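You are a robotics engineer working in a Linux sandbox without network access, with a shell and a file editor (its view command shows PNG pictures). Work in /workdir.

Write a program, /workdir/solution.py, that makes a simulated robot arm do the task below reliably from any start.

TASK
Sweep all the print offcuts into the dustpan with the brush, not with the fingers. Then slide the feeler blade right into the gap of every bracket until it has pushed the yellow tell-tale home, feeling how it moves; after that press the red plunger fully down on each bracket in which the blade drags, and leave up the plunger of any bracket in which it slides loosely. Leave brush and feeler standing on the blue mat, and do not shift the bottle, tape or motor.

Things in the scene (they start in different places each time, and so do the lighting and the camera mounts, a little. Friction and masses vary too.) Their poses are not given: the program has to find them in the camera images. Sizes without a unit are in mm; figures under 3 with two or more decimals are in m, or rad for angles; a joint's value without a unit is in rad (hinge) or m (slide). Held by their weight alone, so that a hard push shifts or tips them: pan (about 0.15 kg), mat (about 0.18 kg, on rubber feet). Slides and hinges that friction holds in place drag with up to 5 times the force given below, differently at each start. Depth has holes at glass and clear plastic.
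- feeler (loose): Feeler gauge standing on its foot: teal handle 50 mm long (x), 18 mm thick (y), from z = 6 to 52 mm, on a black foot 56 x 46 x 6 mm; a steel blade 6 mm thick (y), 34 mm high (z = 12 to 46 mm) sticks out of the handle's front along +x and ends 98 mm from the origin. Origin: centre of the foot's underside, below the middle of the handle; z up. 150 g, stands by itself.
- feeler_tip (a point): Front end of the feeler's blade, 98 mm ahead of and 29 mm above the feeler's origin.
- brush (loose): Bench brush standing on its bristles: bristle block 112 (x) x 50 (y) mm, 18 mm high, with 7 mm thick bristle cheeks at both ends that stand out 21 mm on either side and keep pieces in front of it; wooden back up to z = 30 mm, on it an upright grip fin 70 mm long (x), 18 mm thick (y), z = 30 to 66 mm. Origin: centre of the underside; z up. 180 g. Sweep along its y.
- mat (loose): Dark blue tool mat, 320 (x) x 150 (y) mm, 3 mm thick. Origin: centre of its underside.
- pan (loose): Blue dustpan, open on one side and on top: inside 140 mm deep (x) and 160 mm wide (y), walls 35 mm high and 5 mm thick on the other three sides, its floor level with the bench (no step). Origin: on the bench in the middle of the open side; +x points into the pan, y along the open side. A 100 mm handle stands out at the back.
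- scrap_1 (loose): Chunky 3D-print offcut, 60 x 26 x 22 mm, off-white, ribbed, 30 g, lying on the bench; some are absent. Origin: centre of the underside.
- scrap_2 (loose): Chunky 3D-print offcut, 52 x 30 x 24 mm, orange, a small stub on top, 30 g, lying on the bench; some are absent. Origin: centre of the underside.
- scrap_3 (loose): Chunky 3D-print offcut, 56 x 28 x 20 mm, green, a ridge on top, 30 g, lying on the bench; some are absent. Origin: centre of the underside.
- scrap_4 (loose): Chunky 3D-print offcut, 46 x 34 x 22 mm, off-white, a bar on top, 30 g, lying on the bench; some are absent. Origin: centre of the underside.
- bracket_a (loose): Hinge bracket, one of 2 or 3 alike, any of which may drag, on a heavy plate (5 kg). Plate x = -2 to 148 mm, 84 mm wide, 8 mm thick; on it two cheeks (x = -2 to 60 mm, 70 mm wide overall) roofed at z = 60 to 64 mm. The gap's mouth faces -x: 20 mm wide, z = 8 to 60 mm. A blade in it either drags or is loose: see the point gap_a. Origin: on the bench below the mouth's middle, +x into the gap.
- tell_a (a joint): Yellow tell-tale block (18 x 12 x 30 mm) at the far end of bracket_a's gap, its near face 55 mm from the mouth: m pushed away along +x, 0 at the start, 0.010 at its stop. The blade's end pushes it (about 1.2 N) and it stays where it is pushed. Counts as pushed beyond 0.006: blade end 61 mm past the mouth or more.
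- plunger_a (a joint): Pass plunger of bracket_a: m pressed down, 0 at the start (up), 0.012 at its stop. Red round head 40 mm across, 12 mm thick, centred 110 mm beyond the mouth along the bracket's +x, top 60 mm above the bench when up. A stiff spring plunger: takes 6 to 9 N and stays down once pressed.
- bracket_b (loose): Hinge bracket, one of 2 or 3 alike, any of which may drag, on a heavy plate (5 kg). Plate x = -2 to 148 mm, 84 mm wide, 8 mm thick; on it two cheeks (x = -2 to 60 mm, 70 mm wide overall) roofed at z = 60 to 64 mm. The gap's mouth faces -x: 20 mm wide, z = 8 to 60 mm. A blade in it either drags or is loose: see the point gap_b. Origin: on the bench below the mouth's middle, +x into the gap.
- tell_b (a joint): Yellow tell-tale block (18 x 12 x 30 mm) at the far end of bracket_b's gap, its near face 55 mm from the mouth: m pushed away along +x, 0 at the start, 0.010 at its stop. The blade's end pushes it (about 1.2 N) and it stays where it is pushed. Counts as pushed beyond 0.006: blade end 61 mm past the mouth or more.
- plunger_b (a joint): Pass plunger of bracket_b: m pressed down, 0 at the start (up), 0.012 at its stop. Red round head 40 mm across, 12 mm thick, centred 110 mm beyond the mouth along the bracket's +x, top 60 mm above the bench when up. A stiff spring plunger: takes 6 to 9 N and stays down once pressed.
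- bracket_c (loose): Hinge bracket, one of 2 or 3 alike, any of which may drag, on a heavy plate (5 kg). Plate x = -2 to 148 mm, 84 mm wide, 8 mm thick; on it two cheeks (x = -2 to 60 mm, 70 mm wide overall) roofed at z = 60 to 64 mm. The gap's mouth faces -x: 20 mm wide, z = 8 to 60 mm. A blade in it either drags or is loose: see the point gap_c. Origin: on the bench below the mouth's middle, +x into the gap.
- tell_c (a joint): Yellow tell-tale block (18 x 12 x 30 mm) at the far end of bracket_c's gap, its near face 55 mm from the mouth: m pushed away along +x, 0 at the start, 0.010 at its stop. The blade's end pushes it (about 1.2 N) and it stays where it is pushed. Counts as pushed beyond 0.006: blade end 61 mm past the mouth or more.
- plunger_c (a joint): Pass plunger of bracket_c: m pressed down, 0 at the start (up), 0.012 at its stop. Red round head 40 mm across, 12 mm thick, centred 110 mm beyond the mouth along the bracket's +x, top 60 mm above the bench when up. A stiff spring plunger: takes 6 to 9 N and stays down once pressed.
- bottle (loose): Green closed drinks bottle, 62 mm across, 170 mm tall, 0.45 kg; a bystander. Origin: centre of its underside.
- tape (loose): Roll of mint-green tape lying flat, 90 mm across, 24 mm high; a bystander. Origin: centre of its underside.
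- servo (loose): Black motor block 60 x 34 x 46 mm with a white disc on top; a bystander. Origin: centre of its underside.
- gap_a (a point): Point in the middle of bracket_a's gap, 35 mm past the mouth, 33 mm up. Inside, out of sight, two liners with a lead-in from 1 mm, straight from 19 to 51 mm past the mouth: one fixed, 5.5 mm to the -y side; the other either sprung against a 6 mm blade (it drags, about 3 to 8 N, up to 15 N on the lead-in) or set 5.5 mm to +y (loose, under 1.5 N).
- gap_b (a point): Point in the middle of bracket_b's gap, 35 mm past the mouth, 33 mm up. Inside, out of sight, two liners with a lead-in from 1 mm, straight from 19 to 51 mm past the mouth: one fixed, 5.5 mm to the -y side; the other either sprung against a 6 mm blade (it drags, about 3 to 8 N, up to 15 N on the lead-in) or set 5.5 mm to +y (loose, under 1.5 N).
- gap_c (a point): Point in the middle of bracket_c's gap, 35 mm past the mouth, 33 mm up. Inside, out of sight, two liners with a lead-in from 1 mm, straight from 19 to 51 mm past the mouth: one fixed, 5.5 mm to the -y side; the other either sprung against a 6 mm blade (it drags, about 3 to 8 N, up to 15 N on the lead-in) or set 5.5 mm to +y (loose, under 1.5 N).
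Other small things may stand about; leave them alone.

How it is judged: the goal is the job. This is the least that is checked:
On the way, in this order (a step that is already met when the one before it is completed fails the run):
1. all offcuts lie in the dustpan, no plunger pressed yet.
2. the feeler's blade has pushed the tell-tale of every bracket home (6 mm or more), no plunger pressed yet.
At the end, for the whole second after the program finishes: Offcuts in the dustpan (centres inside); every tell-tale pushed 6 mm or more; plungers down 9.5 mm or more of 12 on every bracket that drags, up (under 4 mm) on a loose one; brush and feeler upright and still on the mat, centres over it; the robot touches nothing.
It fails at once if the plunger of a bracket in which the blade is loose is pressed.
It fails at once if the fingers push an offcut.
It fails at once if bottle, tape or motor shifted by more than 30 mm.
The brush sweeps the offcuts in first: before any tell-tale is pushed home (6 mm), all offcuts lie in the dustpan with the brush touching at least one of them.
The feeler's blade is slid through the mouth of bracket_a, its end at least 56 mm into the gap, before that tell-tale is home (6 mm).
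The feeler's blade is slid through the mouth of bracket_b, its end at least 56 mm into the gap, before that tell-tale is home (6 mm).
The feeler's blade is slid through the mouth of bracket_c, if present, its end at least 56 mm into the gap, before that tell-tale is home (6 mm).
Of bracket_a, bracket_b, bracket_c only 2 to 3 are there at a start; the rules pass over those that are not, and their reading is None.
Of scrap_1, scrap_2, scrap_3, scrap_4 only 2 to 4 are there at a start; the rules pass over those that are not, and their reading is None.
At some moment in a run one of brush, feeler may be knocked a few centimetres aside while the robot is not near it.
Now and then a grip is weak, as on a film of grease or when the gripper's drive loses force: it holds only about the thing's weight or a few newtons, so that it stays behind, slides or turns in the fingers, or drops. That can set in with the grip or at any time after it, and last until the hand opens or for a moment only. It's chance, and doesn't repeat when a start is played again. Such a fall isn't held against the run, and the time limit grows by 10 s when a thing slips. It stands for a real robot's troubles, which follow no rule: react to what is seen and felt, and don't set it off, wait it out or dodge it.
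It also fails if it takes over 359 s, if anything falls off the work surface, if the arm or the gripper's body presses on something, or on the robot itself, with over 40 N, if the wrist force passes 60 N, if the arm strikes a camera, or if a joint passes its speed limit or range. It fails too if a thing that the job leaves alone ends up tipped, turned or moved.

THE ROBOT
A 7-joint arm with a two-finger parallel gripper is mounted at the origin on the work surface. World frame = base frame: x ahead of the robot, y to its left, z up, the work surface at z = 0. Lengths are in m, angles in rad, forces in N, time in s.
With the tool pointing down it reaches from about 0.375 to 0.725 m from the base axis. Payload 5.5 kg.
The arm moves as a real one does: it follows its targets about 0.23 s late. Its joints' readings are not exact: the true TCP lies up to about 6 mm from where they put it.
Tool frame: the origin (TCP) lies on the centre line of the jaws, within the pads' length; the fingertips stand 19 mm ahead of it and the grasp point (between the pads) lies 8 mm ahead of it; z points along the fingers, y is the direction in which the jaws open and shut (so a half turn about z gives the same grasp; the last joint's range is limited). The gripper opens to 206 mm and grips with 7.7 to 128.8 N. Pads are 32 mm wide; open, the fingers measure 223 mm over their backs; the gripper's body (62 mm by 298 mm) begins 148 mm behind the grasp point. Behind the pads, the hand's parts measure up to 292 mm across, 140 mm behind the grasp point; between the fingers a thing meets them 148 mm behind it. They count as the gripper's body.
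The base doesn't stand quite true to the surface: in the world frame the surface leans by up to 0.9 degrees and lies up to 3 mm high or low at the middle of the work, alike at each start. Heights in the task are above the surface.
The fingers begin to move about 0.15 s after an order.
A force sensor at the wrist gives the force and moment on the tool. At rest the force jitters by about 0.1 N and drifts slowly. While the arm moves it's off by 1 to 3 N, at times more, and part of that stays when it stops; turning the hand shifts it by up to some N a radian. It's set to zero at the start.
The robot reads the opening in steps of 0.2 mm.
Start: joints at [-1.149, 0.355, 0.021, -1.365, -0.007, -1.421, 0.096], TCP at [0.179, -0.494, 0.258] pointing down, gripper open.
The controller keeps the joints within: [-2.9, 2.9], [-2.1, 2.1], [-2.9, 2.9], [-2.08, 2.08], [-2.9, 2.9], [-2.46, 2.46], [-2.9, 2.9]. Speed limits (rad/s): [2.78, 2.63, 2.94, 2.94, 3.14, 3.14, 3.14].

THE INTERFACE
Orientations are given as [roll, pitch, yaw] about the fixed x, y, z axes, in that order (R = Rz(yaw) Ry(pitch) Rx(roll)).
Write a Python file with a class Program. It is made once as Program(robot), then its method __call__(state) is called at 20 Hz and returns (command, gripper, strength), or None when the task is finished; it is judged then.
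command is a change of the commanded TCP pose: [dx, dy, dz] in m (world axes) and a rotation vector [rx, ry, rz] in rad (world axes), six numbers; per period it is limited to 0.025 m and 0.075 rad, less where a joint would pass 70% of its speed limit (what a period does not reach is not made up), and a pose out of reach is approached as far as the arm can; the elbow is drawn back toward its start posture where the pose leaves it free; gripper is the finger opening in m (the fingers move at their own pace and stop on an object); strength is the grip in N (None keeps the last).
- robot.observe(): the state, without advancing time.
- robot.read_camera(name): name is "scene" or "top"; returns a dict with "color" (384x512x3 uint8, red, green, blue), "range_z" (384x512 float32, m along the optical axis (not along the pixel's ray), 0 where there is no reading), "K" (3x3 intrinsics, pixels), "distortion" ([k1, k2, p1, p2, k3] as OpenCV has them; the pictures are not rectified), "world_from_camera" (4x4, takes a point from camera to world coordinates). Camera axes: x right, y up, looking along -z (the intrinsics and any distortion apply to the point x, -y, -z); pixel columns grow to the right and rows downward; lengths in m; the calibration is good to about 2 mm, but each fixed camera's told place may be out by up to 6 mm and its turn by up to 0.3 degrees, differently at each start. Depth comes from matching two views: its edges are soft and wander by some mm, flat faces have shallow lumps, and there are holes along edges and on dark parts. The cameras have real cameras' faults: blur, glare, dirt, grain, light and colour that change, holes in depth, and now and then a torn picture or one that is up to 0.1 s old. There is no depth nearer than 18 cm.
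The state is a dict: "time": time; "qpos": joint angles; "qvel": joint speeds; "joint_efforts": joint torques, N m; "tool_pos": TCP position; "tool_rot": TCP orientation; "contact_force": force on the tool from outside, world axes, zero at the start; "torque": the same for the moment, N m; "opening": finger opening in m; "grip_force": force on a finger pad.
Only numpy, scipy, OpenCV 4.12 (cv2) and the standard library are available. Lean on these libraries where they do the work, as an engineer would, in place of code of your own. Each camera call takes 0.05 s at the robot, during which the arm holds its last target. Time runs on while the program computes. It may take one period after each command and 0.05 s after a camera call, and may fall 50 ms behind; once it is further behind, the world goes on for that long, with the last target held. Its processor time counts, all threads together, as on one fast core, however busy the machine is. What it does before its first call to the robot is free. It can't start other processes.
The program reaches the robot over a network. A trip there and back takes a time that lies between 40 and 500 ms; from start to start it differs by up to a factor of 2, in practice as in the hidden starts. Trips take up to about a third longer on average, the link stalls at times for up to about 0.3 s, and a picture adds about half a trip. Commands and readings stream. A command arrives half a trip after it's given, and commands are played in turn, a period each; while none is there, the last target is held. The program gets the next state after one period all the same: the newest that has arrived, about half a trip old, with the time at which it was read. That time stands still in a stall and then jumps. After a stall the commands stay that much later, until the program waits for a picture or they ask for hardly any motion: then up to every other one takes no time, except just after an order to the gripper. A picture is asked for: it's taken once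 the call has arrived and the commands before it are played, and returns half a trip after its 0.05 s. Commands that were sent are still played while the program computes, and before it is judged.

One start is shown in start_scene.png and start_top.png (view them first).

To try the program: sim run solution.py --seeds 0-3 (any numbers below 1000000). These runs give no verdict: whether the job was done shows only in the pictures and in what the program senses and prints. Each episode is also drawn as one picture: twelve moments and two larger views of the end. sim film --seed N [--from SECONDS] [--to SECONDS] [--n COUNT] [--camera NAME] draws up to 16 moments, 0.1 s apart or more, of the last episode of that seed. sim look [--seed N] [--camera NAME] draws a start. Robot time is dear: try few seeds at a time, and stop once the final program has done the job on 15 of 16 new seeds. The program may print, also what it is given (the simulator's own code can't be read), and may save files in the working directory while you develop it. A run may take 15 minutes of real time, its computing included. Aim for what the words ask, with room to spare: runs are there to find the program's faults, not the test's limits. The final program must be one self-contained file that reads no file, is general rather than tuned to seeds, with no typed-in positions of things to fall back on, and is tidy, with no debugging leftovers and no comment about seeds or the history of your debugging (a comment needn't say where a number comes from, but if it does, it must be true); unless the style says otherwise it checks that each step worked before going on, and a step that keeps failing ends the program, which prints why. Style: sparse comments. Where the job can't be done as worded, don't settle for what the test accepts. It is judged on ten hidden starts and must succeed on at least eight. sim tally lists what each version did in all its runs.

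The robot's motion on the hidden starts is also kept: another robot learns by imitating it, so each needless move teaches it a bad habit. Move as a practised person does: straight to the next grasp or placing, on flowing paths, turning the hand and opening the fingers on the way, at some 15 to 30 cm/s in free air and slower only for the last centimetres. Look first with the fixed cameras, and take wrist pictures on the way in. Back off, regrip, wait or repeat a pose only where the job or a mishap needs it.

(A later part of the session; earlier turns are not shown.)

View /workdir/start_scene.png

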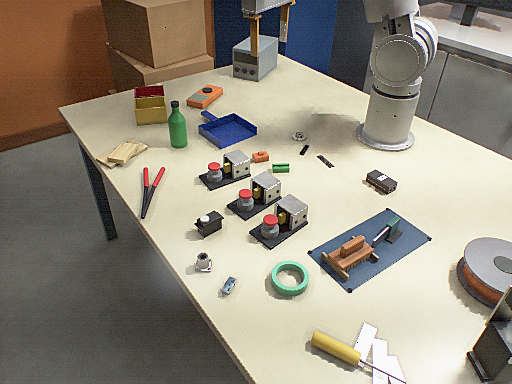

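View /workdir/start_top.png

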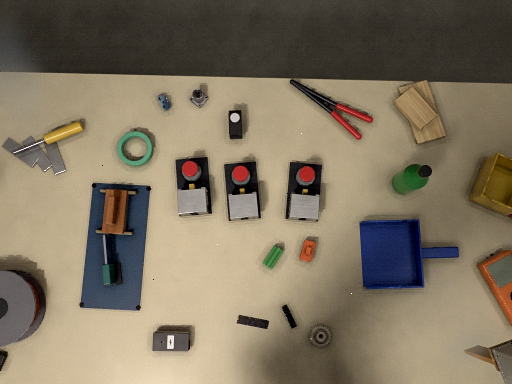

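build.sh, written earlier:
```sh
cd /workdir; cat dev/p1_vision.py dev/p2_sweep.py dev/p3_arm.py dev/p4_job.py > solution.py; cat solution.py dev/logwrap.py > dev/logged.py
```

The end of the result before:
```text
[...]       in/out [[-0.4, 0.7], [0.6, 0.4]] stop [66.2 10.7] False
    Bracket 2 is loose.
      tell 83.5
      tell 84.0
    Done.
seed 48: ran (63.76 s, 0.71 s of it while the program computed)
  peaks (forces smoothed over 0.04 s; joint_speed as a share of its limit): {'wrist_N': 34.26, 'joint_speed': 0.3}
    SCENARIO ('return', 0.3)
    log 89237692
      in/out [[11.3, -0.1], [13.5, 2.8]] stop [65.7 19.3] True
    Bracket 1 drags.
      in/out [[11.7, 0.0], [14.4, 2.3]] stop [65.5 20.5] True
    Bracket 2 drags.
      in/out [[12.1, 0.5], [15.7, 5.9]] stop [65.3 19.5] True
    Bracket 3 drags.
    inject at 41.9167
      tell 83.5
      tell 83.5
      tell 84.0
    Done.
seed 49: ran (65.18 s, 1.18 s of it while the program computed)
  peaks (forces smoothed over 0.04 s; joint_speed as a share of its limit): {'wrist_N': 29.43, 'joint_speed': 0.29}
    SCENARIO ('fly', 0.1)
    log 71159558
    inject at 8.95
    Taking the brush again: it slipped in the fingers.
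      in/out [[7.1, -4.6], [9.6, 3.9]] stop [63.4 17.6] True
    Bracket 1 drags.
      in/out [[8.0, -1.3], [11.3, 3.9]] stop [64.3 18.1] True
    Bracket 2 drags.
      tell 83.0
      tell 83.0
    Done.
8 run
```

```bash
cd /workdir && sh dev/build.sh && md5sum solution.py && wc -l solution.py && sim tally | tail -30
```

```bash
cd /workdir && cat dev/p3_arm.py dev/p4_job.py
```

```text
c651c6fb2266c588a65fb270013187a9  solution.py
1222 solution.py
version 1, dev/cap.py: 4 runs, on seeds 1-4; peak wrist force 0 N, highest fall 0 mm, largest shift of a thing to be left alone 0 mm
version 2, dev/cap.py: 16 runs, on seeds 5-20; peak wrist force 0 N, highest fall 0 mm, largest shift of a thing to be left alone 0 mm
version 3, dev/exp1.py: 3 runs, on seeds 5-7; peak wrist force 61 N, highest fall 0 mm, largest shift of a thing to be left alone 0 mm
version 4, dev/exp1.py: 2 runs, on seeds 6-7; peak wrist force 42 N, highest fall 0 mm, largest shift of a thing to be left alone 0 mm
version 5, dev/logged.py: 4 runs, on seeds 1-4; peak wrist force 47 N, highest fall 0 mm, largest shift of a thing to be left alone 0 mm
version 6, dev/logged.py: 8 runs, on seeds 21-28; peak wrist force 60 N, highest fall 0 mm, largest shift of a thing to be left alone 0 mm
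version 7, dev/injected.py: 8 runs, on seeds 31-38; peak wrist force 91 N, highest fall 52 mm, largest shift of a thing to be left alone 0 mm
version 8, dev/mu.py: 2 runs, on seeds 40-41; peak wrist force 31 N, highest fall 0 mm, largest shift of a thing to be left alone 0 mm
version 9, dev/injected.py: 8 runs, on seeds 31-38; peak wrist force 61 N, highest fall 68 mm, largest shift of a thing to be left alone 0 mm
version 10, dev/injected.py: 8 runs, on seeds 42-49; peak wrist force 44 N, highest fall 49 mm, largest shift of a thing to be left alone 7 mm
The program as it stands hasn't run.
```

```text


# ---------------------------------------------------------------- arm

FINGERTIP = 19 * MM
DOWN = Rotation.from_euler("x", np.pi)
FAST, BRISK = 0.28, 0.16
BLEND = 0.4
TRAVEL_HEIGHT = 0.10


class Arm:
    """Steers the point between the fingertips, hand pointing down. Its moves are generators."""

    def __init__(self, cameras, state):
        self.tilt, self.origin = cameras.tilt, cameras.origin
        self.sent = state["tool_pos"], Rotation.from_euler("xyz", state["tool_rot"])
        self.jaws, self.strength = state["opening"], None
        self.bias = np.zeros(4)  # where the cameras see the hand, less where the joints put it
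        self.gripped = None
        self.time = -1.0
        self.sense(state)
        self.target = self.pose

    def sense(self, state):
        turn = self.tilt.inv() * Rotation.from_euler("xyz", state["tool_rot"])
        tip = self.tilt.inv().apply(state["tool_pos"] - self.origin) - (0, 0, FINGERTIP)
        self.pose = np.append(tip, turn.as_euler("xyz")[2]) + self.bias
        self.force = self.tilt.inv().apply(state["contact_force"])
        self.stale = 0 if state["time"] > self.time else self.stale + 1
        self.time, self.opening = state["time"], state["opening"]

    def command(self):
        target = self.target - self.bias
        position = self.tilt.apply(target[:3] + (0, 0, FINGERTIP)) + self.origin
        turn = self.tilt * Rotation.from_euler("z", target[3]) * DOWN
        shift, twist = position - self.sent[0], (turn * self.sent[1].inv()).as_rotvec()
        shift *= min(1, 0.02 / (np.linalg.norm(shift) + 1e-12))
        self.sent = self.sent[0] + shift, turn
        return np.r_[shift, twist], self.jaws, self.strength

    def correct(self, error):
        """Take note that the hand is off by this much, without moving it."""
        self.bias, self.target, self.pose = self.bias + error, self.target + error, self.pose + error

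    def tick(self):
        yield
        if self.gripped and not -2 * MM < self.opening - self.gripped < 1.2 * MM:
            raise Mishap("it slipped in the fingers")
        if self.gripped and np.linalg.norm(self.force) > 38:
            raise Mishap("it ran into something")

    def path(self, legs):
        """Setpoints through (pose, speed) legs, with corners, start and stop rounded off."""
        poses, times = [self.target], [0.0]
        for pose, speed in legs:
            step = pose - poses[-1]
            times.append(times[-1] + max(np.linalg.norm(step[:3]) / speed, abs(step[3]) / 0.8, 1e-3))
            poses.append(pose)
        window = np.hanning(round(BLEND / DT) + 2)[1:-1]
        clock = np.arange(2 - len(window), np.ceil(times[-1] / DT) + len(window)) * DT
        return np.transpose([np.convolve(np.interp(clock, times, axis), window / window.sum(), "valid")
                             for axis in np.transpose(poses)])

    def move(self, *legs, skim=False):
        """Follow the legs; when skimming the bench, rise as far as needed not to press on it."""
        rise = 0.0
        for pose in self.path(legs):
            rise += self.relief() if skim else 0
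            self.target = pose + (0, 0, rise, 0)
            yield from self.tick()

    def relief(self):
        """How far to rise in this period to take weight off whatever is underneath."""
        return 0.0 if self.stale else np.clip(self.force[2] - 1.5, 0, 12) * 0.5 * MM * DT

    def wait(self, done, patience=1.5):
        for _ in range(round(patience / DT)):
            if done():
                return True
            yield from self.tick()
        return False

    def settle(self, tolerance):
        yield from self.wait(lambda: np.linalg.norm((self.pose - self.target)[:3]) < tolerance)

    def legs_over(self, goal, height=TRAVEL_HEIGHT):
        """Legs up and across to above the goal, curving round the robot's base if need be."""
        start, end = at_height(self.target, max(self.target[2], height)), at_height(goal, height)
        legs = [(start, BRISK)]
        line = np.linspace(start, end, 9)
        radius = np.hypot(line[:, 0], line[:, 1])
        if radius.min() < min(REACH[0] + 0.04, radius[0], radius[-1]):
            line[:, :2] *= (np.maximum(radius, min(radius[0], radius[-1]) * 0.9) / radius)[:, None]
            legs += [(pose, FAST) for pose in line[1:-1]]
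        return legs + [(end, FAST)]


# ---------------------------------------------------------------- the job

JAWS_OPEN = 56 * MM
HANDLE = 18 * MM
LIGHT_GRIP = 12
SWEEP_HEIGHT = 8 * MM
CARRY_HEIGHT = 10 * MM

BLADE_END = 98 * MM
GAUGE_HEIGHT = 8 * MM
GAUGE_SIDE = -2 * MM  # the blade runs close along the fixed liner
STAND_OFF = -20 * MM
HOME_DEPTH = 65 * MM
PLUNGER_TRAVEL = 12 * MM
RUB = 0.65  # drag for each newton of sideways force, when the blade leans on a liner


def judge_drag(inward, outward):
    """From (depth, drag, lean) readings both ways: True if the blade drags, False if loose, None if unclear."""
    straight = [run[(run[:, 0] > 26 * MM) & (run[:, 0] < 49 * MM)] for run in (inward, outward)]
    if min(map(len, straight)) < 2:
        return None
    _, drag, lean = np.transpose([np.median(run, axis=0) for run in straight])
    if drag.min() > 2.2 and (drag - 0.9 * abs(lean)).max() > 2.5:
        return True
    unexplained = drag - RUB * np.clip(lean, 0, 8)
    return False if unexplained.mean() < 1.4 and unexplained.max() < 2.0 else None


@dataclass
class Tool:
    name: str
    shape: Shape
    grasp: np.ndarray  # where the fingertips should go, in the tool's frame
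    strength: float  # low enough for the tool to slide before the wrist is overloaded
    hold: np.ndarray = None  # where they are
    pose: np.ndarray = None
    berth: float = 0.0  # its place along the mat

    @property
    def flying(self):
        """The hand's height at which the tool clears the brackets and the other tool."""
        return self.grasp[2] + 84 * MM

    def hand_at(self, pose):
        return offset(pose, *self.hold)

    def in_hand(self, hand):
        return offset(hand, *-self.hold)


class Program:
    def __init__(self, robot):
        self.robot = robot
        self.cameras = self.arm = None
        self.brush = Tool("brush", BRUSH, np.array([0, 0, 44]) * MM, 16)
        self.feeler = Tool("feeler", FEELER, np.array([-4, 0, 21]) * MM, 27)
        self.tools = (self.brush, self.feeler)
        self.rng = np.random.default_rng(0)
        self.stroke, self.strokes_made = None, 0
        self.drags = {}
        self.entry = GAUGE_SIDE  # best guess at the blade's sideways place in the next gap
        self.aim, self.lift = self.entry, GAUGE_HEIGHT
        self.steps = self.job()

    def __call__(self, state):
        try:
            if self.arm is None:
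                self.cameras = Cameras(self.robot)
                self.arm = Arm(self.cameras, state)
            self.arm.sense(state)
            next(self.steps)
        except StopIteration:
            return None
        except Failure as reason:
            print(f"Stopped: {reason}.")
            return None
        return self.arm.command()

    def job(self):
        self.survey()
        self.plan_sweep()
        yield from self.approach_brush()
        view = yield from self.use(self.brush, self.sweep)
        if not self.spot(self.feeler, [view]):
            yield from self.step_aside_and_find(self.feeler)
        for _ in range(3):
            view = yield from self.use(self.feeler, self.gauge_all)
            if self.tell_tales_home(view):
                break
        else:
            raise Failure("a tell-tale will not go home")
        for index, drags in sorted(self.drags.items()):
            if drags:
                yield from self.press(self.brackets[index])
        yield from self.tidy()
        print("Done.")

    # ---- looking

    def survey(self):
        for attempts_left in (2, 1, 0):
            try:
                return self.find_everything(self.cameras.views)
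            except Failure:
                if not attempts_left:
                    raise
                self.cameras.views = [self.cameras.look("top"), self.cameras.look("scene")]

    def find_everything(self, views):
        self.mat, self.pan = find_mat_and_pan(views)
        self.mat[3], self.pan[3] = wrap(self.mat[3], np.pi), wrap(self.pan[3])
        self.brackets = sorted(find_brackets(views), key=lambda pose: np.linalg.norm((pose - self.mat)[:2]))
        if len(self.brackets) < 2:
            raise Failure("fewer than two brackets are seen")
        self.cameras.register(self.fixtures() + [(MAT, self.mat), (PAN, self.pan)])
        for tool, swing in ((self.brush, np.pi / 2), (self.feeler, np.pi)):
            tool.pose = find_tool(tool.shape, views, at_height(self.mat, MAT_TOP), 0.2, swing, self.fixtures())
            if tool.pose is None:
                raise Failure(f"the {tool.name} is not seen")
        ahead = np.sign(local(self.mat, self.brush.pose)[0] - local(self.mat, self.feeler.pose)[0])
        self.brush.berth, self.feeler.berth = ahead * 85 * MM, -ahead * 95 * MM
        low, tall = (apart_from(self.things(), points, 14 * MM) for points in raised(views[0]))
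        way = self.mat - self.pan
        along, across, _ = local(np.append(self.pan[:3], np.arctan2(way[1], way[0])), low).T
        lane = in_workspace(low) & (along > -0.14) & (along < np.hypot(*way[:2]) - 0.075) & (abs(across) < 0.11)
        self.offcuts = find_offcuts(views, low[lane])
        if len(self.offcuts) < 2:
            raise Failure("fewer than two offcuts are seen")
        self.offcut_count = len(self.offcuts)
        self.clutter = np.r_[low[~lane], tall[tall[:, 2] < 0.2]]

    def fixtures(self):
        return [(BRACKET, pose) for pose in self.brackets]

    def things(self, but=None):
        tools = [(tool.shape, tool.pose) for tool in self.tools if tool is not but]
        return self.fixtures() + [(PAN_WALLS, self.pan)] + tools

    def floorplan(self, tool, extra=()):
        return Floorplan([*self.things(but=tool), *extra], self.clutter)

    def spot(self, tool, views, radius=0.09, swing=0.9):
        """Update where the tool stands; False if it is not seen."""
        blade_may_be_hidden = tool is self.feeler and not self.on_mat(tool.pose, -30 * MM)
        shape = FEELER_HANDLE if blade_may_be_hidden else tool.shape
        pose = find_tool(shape, views, self.standing(tool.pose), radius, swing, self.fixtures())
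        if pose is not None:
            tool.pose = self.standing(pose)
        return pose is not None

    def on_mat(self, pose, spare=20 * MM):
        return MAT.holds(local(self.mat, pose), -spare, axes=2)

    def standing(self, pose):
        return at_height(pose, MAT_TOP if self.on_mat(pose, 0) else 0)

    def find_again(self, tool):
        """Lift the hand and look; away from the mat the brackets hide the tool from the side camera."""
        if self.on_mat(tool.pose):
            yield from self.arm.move((at_height(self.arm.target, 0.12), BRISK))
            if self.spot(tool, [self.cameras.look("scene")]) and self.on_mat(tool.pose):
                return
        yield from self.step_aside_and_find(tool)

    def step_aside_and_find(self, tool):
        """Take the hand out of both cameras' way and look for the tool."""
        bearing = np.arctan2(tool.pose[1], tool.pose[0])
        bearing += -0.8 if bearing > 0.3 else 0.6
        vantage = np.array([0.5 * np.cos(bearing), 0.5 * np.sin(bearing), 0.13, self.arm.target[3]])
        yield from self.arm.move(*self.arm.legs_over(vantage, vantage[2]))
        for radius, swing in ((0.1, 0.9), (0.2, np.pi / 2), (0.3, np.pi / 2)):
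            if self.spot(tool, [self.cameras.look("top"), self.cameras.look("scene")], radius, swing):
                return
        raise Failure(f"the {tool.name} is not to be seen standing upright")

    # ---- handling the tools

    def use(self, tool, work=None):
        """Pick the tool up, do the work and put it back; after a mishap, carry on with a new grip."""
        for _ in range(6):
            try:
                yield from self.pick(tool)
                if work:
                    yield from work()
                return (yield from self.put_back(tool))
            except Mishap as mishap:
                print(f"Taking the {tool.name} again: {mishap}.")
                yield from self.abandon(tool)
                yield from self.find_again(tool)
        raise Failure(f"the {tool.name} keeps coming to grief")

    def approach_brush(self):
        self.arm.jaws = JAWS_OPEN
        self.brush.pose[3] = wrap(self.brush.pose[3], np.pi)
        yield from self.arm.move(*self.arm.legs_over(self.brush.pose, 0.11))
        views = [self.cameras.look("scene")]
        if not self.spot(self.brush, views):
            yield from self.step_aside_and_find(self.brush)
        self.spot(self.feeler, views)
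        if self.floorplan(self.brush).clearance(BRUSH, resample(self.stroke, 60)).min() < 6 * MM:
            self.plan_sweep()

    def pick(self, tool):
        arm = self.arm
        if tool is self.feeler and (bracket := self.bracket_around_blade()) is not None:
            tool.pose = offset(bracket, x=local(bracket, tool.pose)[0], y=GAUGE_SIDE, z=GAUGE_HEIGHT / 2)
        tool.pose[3] = wrap(tool.pose[3], np.pi if tool is self.brush else 2 * np.pi)
        grasp = offset(tool.pose, *tool.grasp)
        arm.jaws, arm.strength = JAWS_OPEN, tool.strength
        yield from arm.move(*arm.legs_over(grasp), (offset(grasp, z=0.015), BRISK), (grasp, 0.08))
        yield from arm.settle(4 * MM)
        arm.jaws = 0.0
        yield from arm.wait(lambda: arm.opening < HANDLE + 0.8 * MM)
        yield
        if abs(arm.opening - HANDLE) > 1.2 * MM:
            raise Mishap("the fingers missed its handle")
        arm.gripped = HANDLE
        arm.target = at_height(arm.target, arm.pose[2])
        tool.hold = local(tool.pose, arm.pose) * (1, 0, 1)
        if not arm.bias.any() and tool is self.brush:
            self.calibrate_on_brush()

    def calibrate_on_brush(self):
        """The closing fingers have centred the brush, which shows where the hand really is."""
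        believed = at_height(self.brush.in_hand(self.arm.pose), self.brush.pose[2])
        poses = np.array([offset(believed, y=y * MM) for y in np.arange(-14, 14.1, 0.25)])
        scores = self.cameras.look("scene").edge_scorer(BRUSH, believed)(poses)
        self.arm.correct(poses[scores.argmax()] - believed)

    def carry_legs(self, tool, goal):
        """Legs that take the tool to the goal: low where the way is clear, else over what is in it."""
        start = tool.in_hand(self.arm.target)
        floorplan = self.floorplan(tool, [(OFFCUTS[name], pose) for name, pose in self.offcuts.items()])
        for room in np.array([0, 12, 24, 36]) * MM:
            knots = np.array([start, offset(start, x=-room), offset(goal, x=-room), goal])
            poses = resample(knots, 60)
            if np.hypot(poses[:, 0], poses[:, 1]).min() < REACH[0] + 0.01:
                break
            clearance = floorplan.clearance(tool.shape, poses)
            if clearance.min() >= max(min(14 * MM, clearance[0] - 2 * MM, clearance[-1] - 2 * MM), 5 * MM):
                return [(tool.hand_at(at_height(knot, CARRY_HEIGHT)), speed)
                        for knot, speed in zip(knots[:3], (0.035, 0.1, 0.22))]
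        return self.arm.legs_over(tool.hand_at(goal), tool.flying)

    def free_spot(self, tool):
        """A place on the mat, toward the tool's own end and clear of the other tool."""
        floorplan = self.floorplan(tool)
        places = np.array(list(itertools.product(np.arange(-125, 126, 5), np.arange(-45, 46, 5)))) * MM
        poses = np.array([offset(self.mat, x, y, MAT_TOP) for x, y in places])
        poses[:, 3] += np.pi * round((self.arm.target[3] - self.mat[3]) / np.pi)
        other = self.feeler if tool is self.brush else self.brush
        cost = np.hypot(*(places - (tool.berth, 0)).T)
        cost += 8 * np.maximum(20 * MM - floorplan.clearance(tool.shape, poses), 0)
        cost += np.hypot(*(poses - other.pose).T[:2]) < 0.06
        cost += np.hypot(*poses.T[:2]) > REACH[1] - 0.01
        return poses[cost.argmin()]

    def put_back(self, tool):
        """Stand the tool on the mat. Gives a top view, taken while the fingers open."""
        arm = self.arm
        spot = self.free_spot(tool)
        hand = tool.hand_at(offset(spot, z=0.5 * MM))
        hovering = arm.target[2] > hand[2] + 0.05 and np.hypot(*(arm.target - hand)[:2]) < 0.06
        legs = [(at_height(hand, arm.target[2]), BRISK)] if hovering else self.carry_legs(tool, spot)
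        arm.strength = LIGHT_GRIP
        yield from arm.move(*legs, (offset(hand, z=8 * MM), BRISK), (hand, 0.04))
        yield from arm.settle(3 * MM)
        tool.pose = spot
        arm.gripped, arm.jaws = None, JAWS_OPEN
        yield
        view = self.cameras.look("top")
        yield from self.await_open()
        return view

    def await_open(self):
        if not (yield from self.arm.wait(lambda: self.arm.opening > HANDLE + 10 * MM, 3.0)):
            raise Failure("the fingers do not open")

    def abandon(self, tool):
        """Stop going down or pushing on, and let go."""
        arm = self.arm
        if arm.gripped:
            tool.pose = tool.in_hand(arm.pose)
        if arm.pose[2] > 0.06:
            arm.target = at_height(arm.target, max(arm.target[2], arm.pose[2] + 10 * MM))
        elif np.linalg.norm((arm.target - arm.pose)[:3]) < 35 * MM:
            arm.target = arm.pose + np.append(arm.force, 0) * 0.08 * MM
        arm.gripped, arm.jaws = None, JAWS_OPEN
        yield from self.await_open()

    # ---- sweeping

    def plan_sweep(self):
        if self.strokes_made == 7:
            raise Failure("some offcuts will not go into the dustpan")
        self.stroke = plan_stroke(self.offcuts, self.pan, self.brackets, self.floorplan(self.brush), self.rng)

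    def sweep(self):
        arm, brush = self.arm, self.brush
        while True:
            if self.stroke is None:
                legs = [(at_height(arm.target, brush.flying), BRISK)]
            else:
                legs = yield from self.make_stroke()
            yield from arm.move(*legs, (at_height(brush.hand_at(self.free_spot(brush)), brush.flying), FAST))
            if self.swept():
                return
            self.plan_sweep()

    def make_stroke(self):
        """Sweep as planned. Gives the legs that back off and lead up the swept lane."""
        arm, brush = self.arm, self.brush
        knots = [brush.hand_at(at_height(knot, SWEEP_HEIGHT)) for knot in self.stroke]
        try:
            yield from arm.move(*self.carry_legs(brush, self.stroke[0]), (offset(knots[0], z=8 * MM), 0.14),
                                (knots[0], 0.06), *[(knot, 0.14) for knot in knots[1:]], skim=True)
            yield from arm.settle(8 * MM)
        finally:
            # A brush that never left the mat has disturbed nothing, so its stroke is still good.
            if not self.on_mat(brush.in_hand(arm.pose)):
                self.stroke, self.strokes_made = None, self.strokes_made + 1
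        back = -np.sign(local(knots[-2], knots[-1])[1])
        clear = offset(arm.target, y=back * 25 * MM, z=35 * MM)
        lane = offset(at_height(self.pan, brush.flying), x=-0.6 * np.hypot(*(self.mat - self.pan)[:2]))
        lane[3] = clear[3] / 2
        return [(clear, BRISK), (at_height(0.8 * clear + 0.2 * lane, lane[2]), FAST), (lane, FAST)]

    def swept(self):
        """Look where the offcuts, the pan and the feeler are now. True if all offcuts are in."""
        for attempt in range(3):
            views = [self.cameras.look(name) for name in (("top", "scene") if attempt else ("top",))]
            self.pan, _ = refine(PAN, refine(PAN, self.pan, views, 36 * MM, 0.2, 0.6, 5)[0], views, 5 * MM, 0.04)
            self.spot(self.feeler, views)
            low = raised(views[0])[0]
            low = apart_from(self.things(but=self.brush), low[in_workspace(low)], 5 * MM)
            low = low[KDTree(self.clutter[:, :2]).query(low[:, :2], distance_upper_bound=0.02)[0] > 12 * MM]
            low = apart_from(self.fixtures() + [(MAT, self.mat)], low, 10 * MM)
            strays = len(apart_from([(PAN, self.pan)], low, 15 * MM)) > 60
            self.offcuts = find_offcuts(views, low, min(self.offcut_count + strays, len(OFFCUTS)))
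            if all(in_pan(self.pan, pose) for pose in self.offcuts.values()):
                if len(self.offcuts) >= self.offcut_count and not strays:
                    return True
            elif attempt:
                return False
        if len(self.offcuts) < (self.offcut_count if strays else 1):
            raise Failure("the offcuts cannot be made out")
        return True

    # ---- gauging

    def bracket_around_blade(self):
        for bracket in self.brackets:
            depth, side, _ = local(bracket, offset(self.feeler.pose, x=BLADE_END))
            if -4 * MM < depth < 85 * MM and abs(side) < 15 * MM:
                return bracket
        return None

    def blade_at(self, bracket, depth):
        """The hand's pose with the blade's end this far past the mouth."""
        return self.feeler.hand_at(offset(bracket, depth - BLADE_END, self.aim, self.lift))

    def blade_depth(self, bracket):
        return local(bracket, self.feeler.in_hand(self.arm.pose))[0] + BLADE_END

    def gauge_all(self):
        arm = self.arm
        self.aim, self.lift = self.entry, GAUGE_HEIGHT
        if (bracket := self.bracket_around_blade()) is not None:
            # Lift first: a foot dragged backwards along the bench digs in.
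            yield from arm.move((offset(arm.target, z=5 * MM), 0.015), (self.blade_at(bracket, STAND_OFF), 0.05),
                                skim=True)
            yield from arm.settle(8 * MM)
        for index, bracket in enumerate(self.brackets):
            if index in self.drags:
                continue
            start = self.blade_at(bracket, STAND_OFF)
            yield from arm.move(*self.carry_legs(self.feeler, self.feeler.in_hand(start)), (start, 0.1), skim=True)
            for _ in range(2):
                inward, zero = yield from self.slide_in(bracket)
                felt = local(bracket, self.feeler.in_hand(arm.pose))[1]
                outward = yield from self.slide_out(bracket, zero)
                verdict = judge_drag(inward, outward)
                self.aim = self.entry = felt + (1 * MM if verdict is None else 0)
                if verdict is not None:
                    break
            else:
                raise Mishap("the feel of the gap is unclear")
            self.drags[index] = verdict
            print(f"Bracket {index + 1} {'drags' if verdict else 'is loose'}.")
        self.spot(self.brush, [self.cameras.look("scene")])

    def tell_tales_home(self, view):
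        """Forget the verdict on any bracket whose tell-tale is seen not to be home."""
        for index, bracket in enumerate(self.brackets):
            end = tell_tale_end(view, bracket)
            if end is not None and end < 80.5 * MM:
                print(f"The tell-tale of bracket {index + 1} is not home.")
                del self.drags[index]
        return len(self.drags) == len(self.brackets)

    def feel(self, bracket, zero):
        """Ease the blade away from sideways pressure. Gives its depth, the push against it and its lean."""
        along, lean, _ = self.arm.force @ spin(bracket[3]) - zero
        depth = self.blade_depth(bracket)
        if self.arm.force[2] > 16:
            raise Mishap("it has sunk in the fingers")
        if depth > -3 * MM and not self.arm.stale:
            self.aim += np.clip(lean - np.clip(lean, -0.3, 0.3), -6, 6) * 0.65 * MM * DT
        if depth < 15 * MM:
            self.lift = min(self.lift + self.arm.relief(), GAUGE_HEIGHT + 4 * MM)
        return depth, -along, lean

    def slide_in(self, bracket):
        """Slide the blade in until the tell-tale's stop is felt. Gives the readings and the force's zero."""
        arm = self.arm
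        free, readings = deque(maxlen=6), []
        goal, speed = STAND_OFF, 0.0
        while True:
            if self.blade_depth(bracket) < -7 * MM or not free:
                free.append(arm.force @ spin(bracket[3]))
            zero = np.median(free, axis=0)
            depth, push, lean = self.feel(bracket, zero)
            readings.append((depth, push, lean))
            earlier = [p for d, p, _ in readings if d < depth - 1.5 * MM][-4:]
            # Early on, only a rise that the tell-tale's own friction can't account for is its stop.
            rise = 4 if depth > HOME_DEPTH - 4.5 * MM else 7.5
            if depth > HOME_DEPTH - 9 * MM and push > np.median(earlier) + rise:
                return np.array(readings), zero
            if push > np.interp(depth / MM, [-2, 4, 45, 55], [8, 22, 25, 32]):
                self.entry += np.clip(lean, -3, 3) * MM if depth < 8 * MM else 0
                arm.target = self.blade_at(bracket, depth - 8 * MM)
                yield from arm.move((self.blade_at(bracket, STAND_OFF), 0.06))
                yield from arm.settle(4 * MM)
                raise Mishap("the blade jammed")
            if depth > HOME_DEPTH + 8 * MM or goal > HOME_DEPTH + 20 * MM:
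                raise Mishap("it gave way before the blade was home")
            wanted = np.interp(goal / MM, [-12, -6, 6, 12, 53, 62], [40, 24, 24, 40, 40, 9]) * MM
            speed = 0.0 if arm.stale > 1 else min(wanted, speed + 0.25 * DT)
            goal += speed * DT
            arm.target = self.blade_at(bracket, goal)
            yield from arm.tick()

    def slide_out(self, bracket, zero):
        readings = []
        goal, speed = self.blade_depth(bracket), 0.02
        for _ in range(round(6 / DT)):
            speed = min(speed + 0.3 * DT, 0.055, 6 * (goal - STAND_OFF) + 0.01)
            goal = max(goal - speed * DT, STAND_OFF)
            self.arm.target = self.blade_at(bracket, goal)
            yield from self.arm.tick()
            depth, push, lean = self.feel(bracket, zero)
            readings.append((depth, -push, lean))
            if goal == STAND_OFF and depth < -4 * MM:
                break
        # Drag that outlasts the liners means the feeler has crept forward in the fingers.
        if depth > -4 * MM or sum(pull > abs(lean) + 2.5 for d, pull, lean in readings if d < 9 * MM) > 1:
            raise Mishap("the blade hung back in the gap")
        return np.array(readings)

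    # ---- finishing

    def press(self, bracket):
        """Push the plunger down with the shut fingers until its stop is felt."""
        arm = self.arm
        head = offset(bracket, *PLUNGER)
        above = offset(head, z=13 * MM)
        for arm.target in arm.path(arm.legs_over(head) + [(above, 0.12)]):
            if arm.target[2] > 0.08 and np.hypot(*(arm.target - self.feeler.pose)[:2]) > 0.03:
                arm.jaws = 0.0
            yield
        free, top = deque(maxlen=5), arm.pose[2]
        for _ in range(round(10 / DT)):
            height = arm.pose[2]
            if height > above[2] or not free:
                free.append(arm.force[2])
            load = arm.force[2] - np.median(free)
            touching = load > 3.5
            top = top if touching else height
            home = load > 11.5 and top - height > PLUNGER_TRAVEL - 1.5 * MM
            if home or load > 25 or height < head[2] - 24 * MM:
                break
            # The target runs ahead of the readings, so it slows down by its own distance to the stop.
            speed = np.clip((arm.target[2] - top + PLUNGER_TRAVEL - 1.2 * MM) / 0.25, 0, 14 * MM)
            if touching and not arm.stale:
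                speed = max(speed, 2.5 * MM)
            arm.target = offset(arm.target, z=-speed * DT)
            yield
        arm.target = at_height(arm.target, arm.pose[2] + 2 * MM)
        if not home:
            yield from arm.move((at_height(arm.target, TRAVEL_HEIGHT), BRISK))
            raise Failure("a plunger does not go down to its stop")

    def tidy(self):
        """Lift the hand clear, see that both tools stand well on the mat, and put back any that does not."""
        for _ in range(4):
            yield from self.arm.move((at_height(self.arm.target, 0.13), BRISK))
            view = self.cameras.look("scene")
            for tool in self.tools:
                if not self.spot(tool, [view]):
                    yield from self.step_aside_and_find(tool)
                if not self.on_mat(tool.pose):
                    print(f"The {tool.name} has been knocked aside.")
                    yield from self.use(tool)
                    break
            else:
                return
        raise Failure("the tools do not stay on the mat")
```

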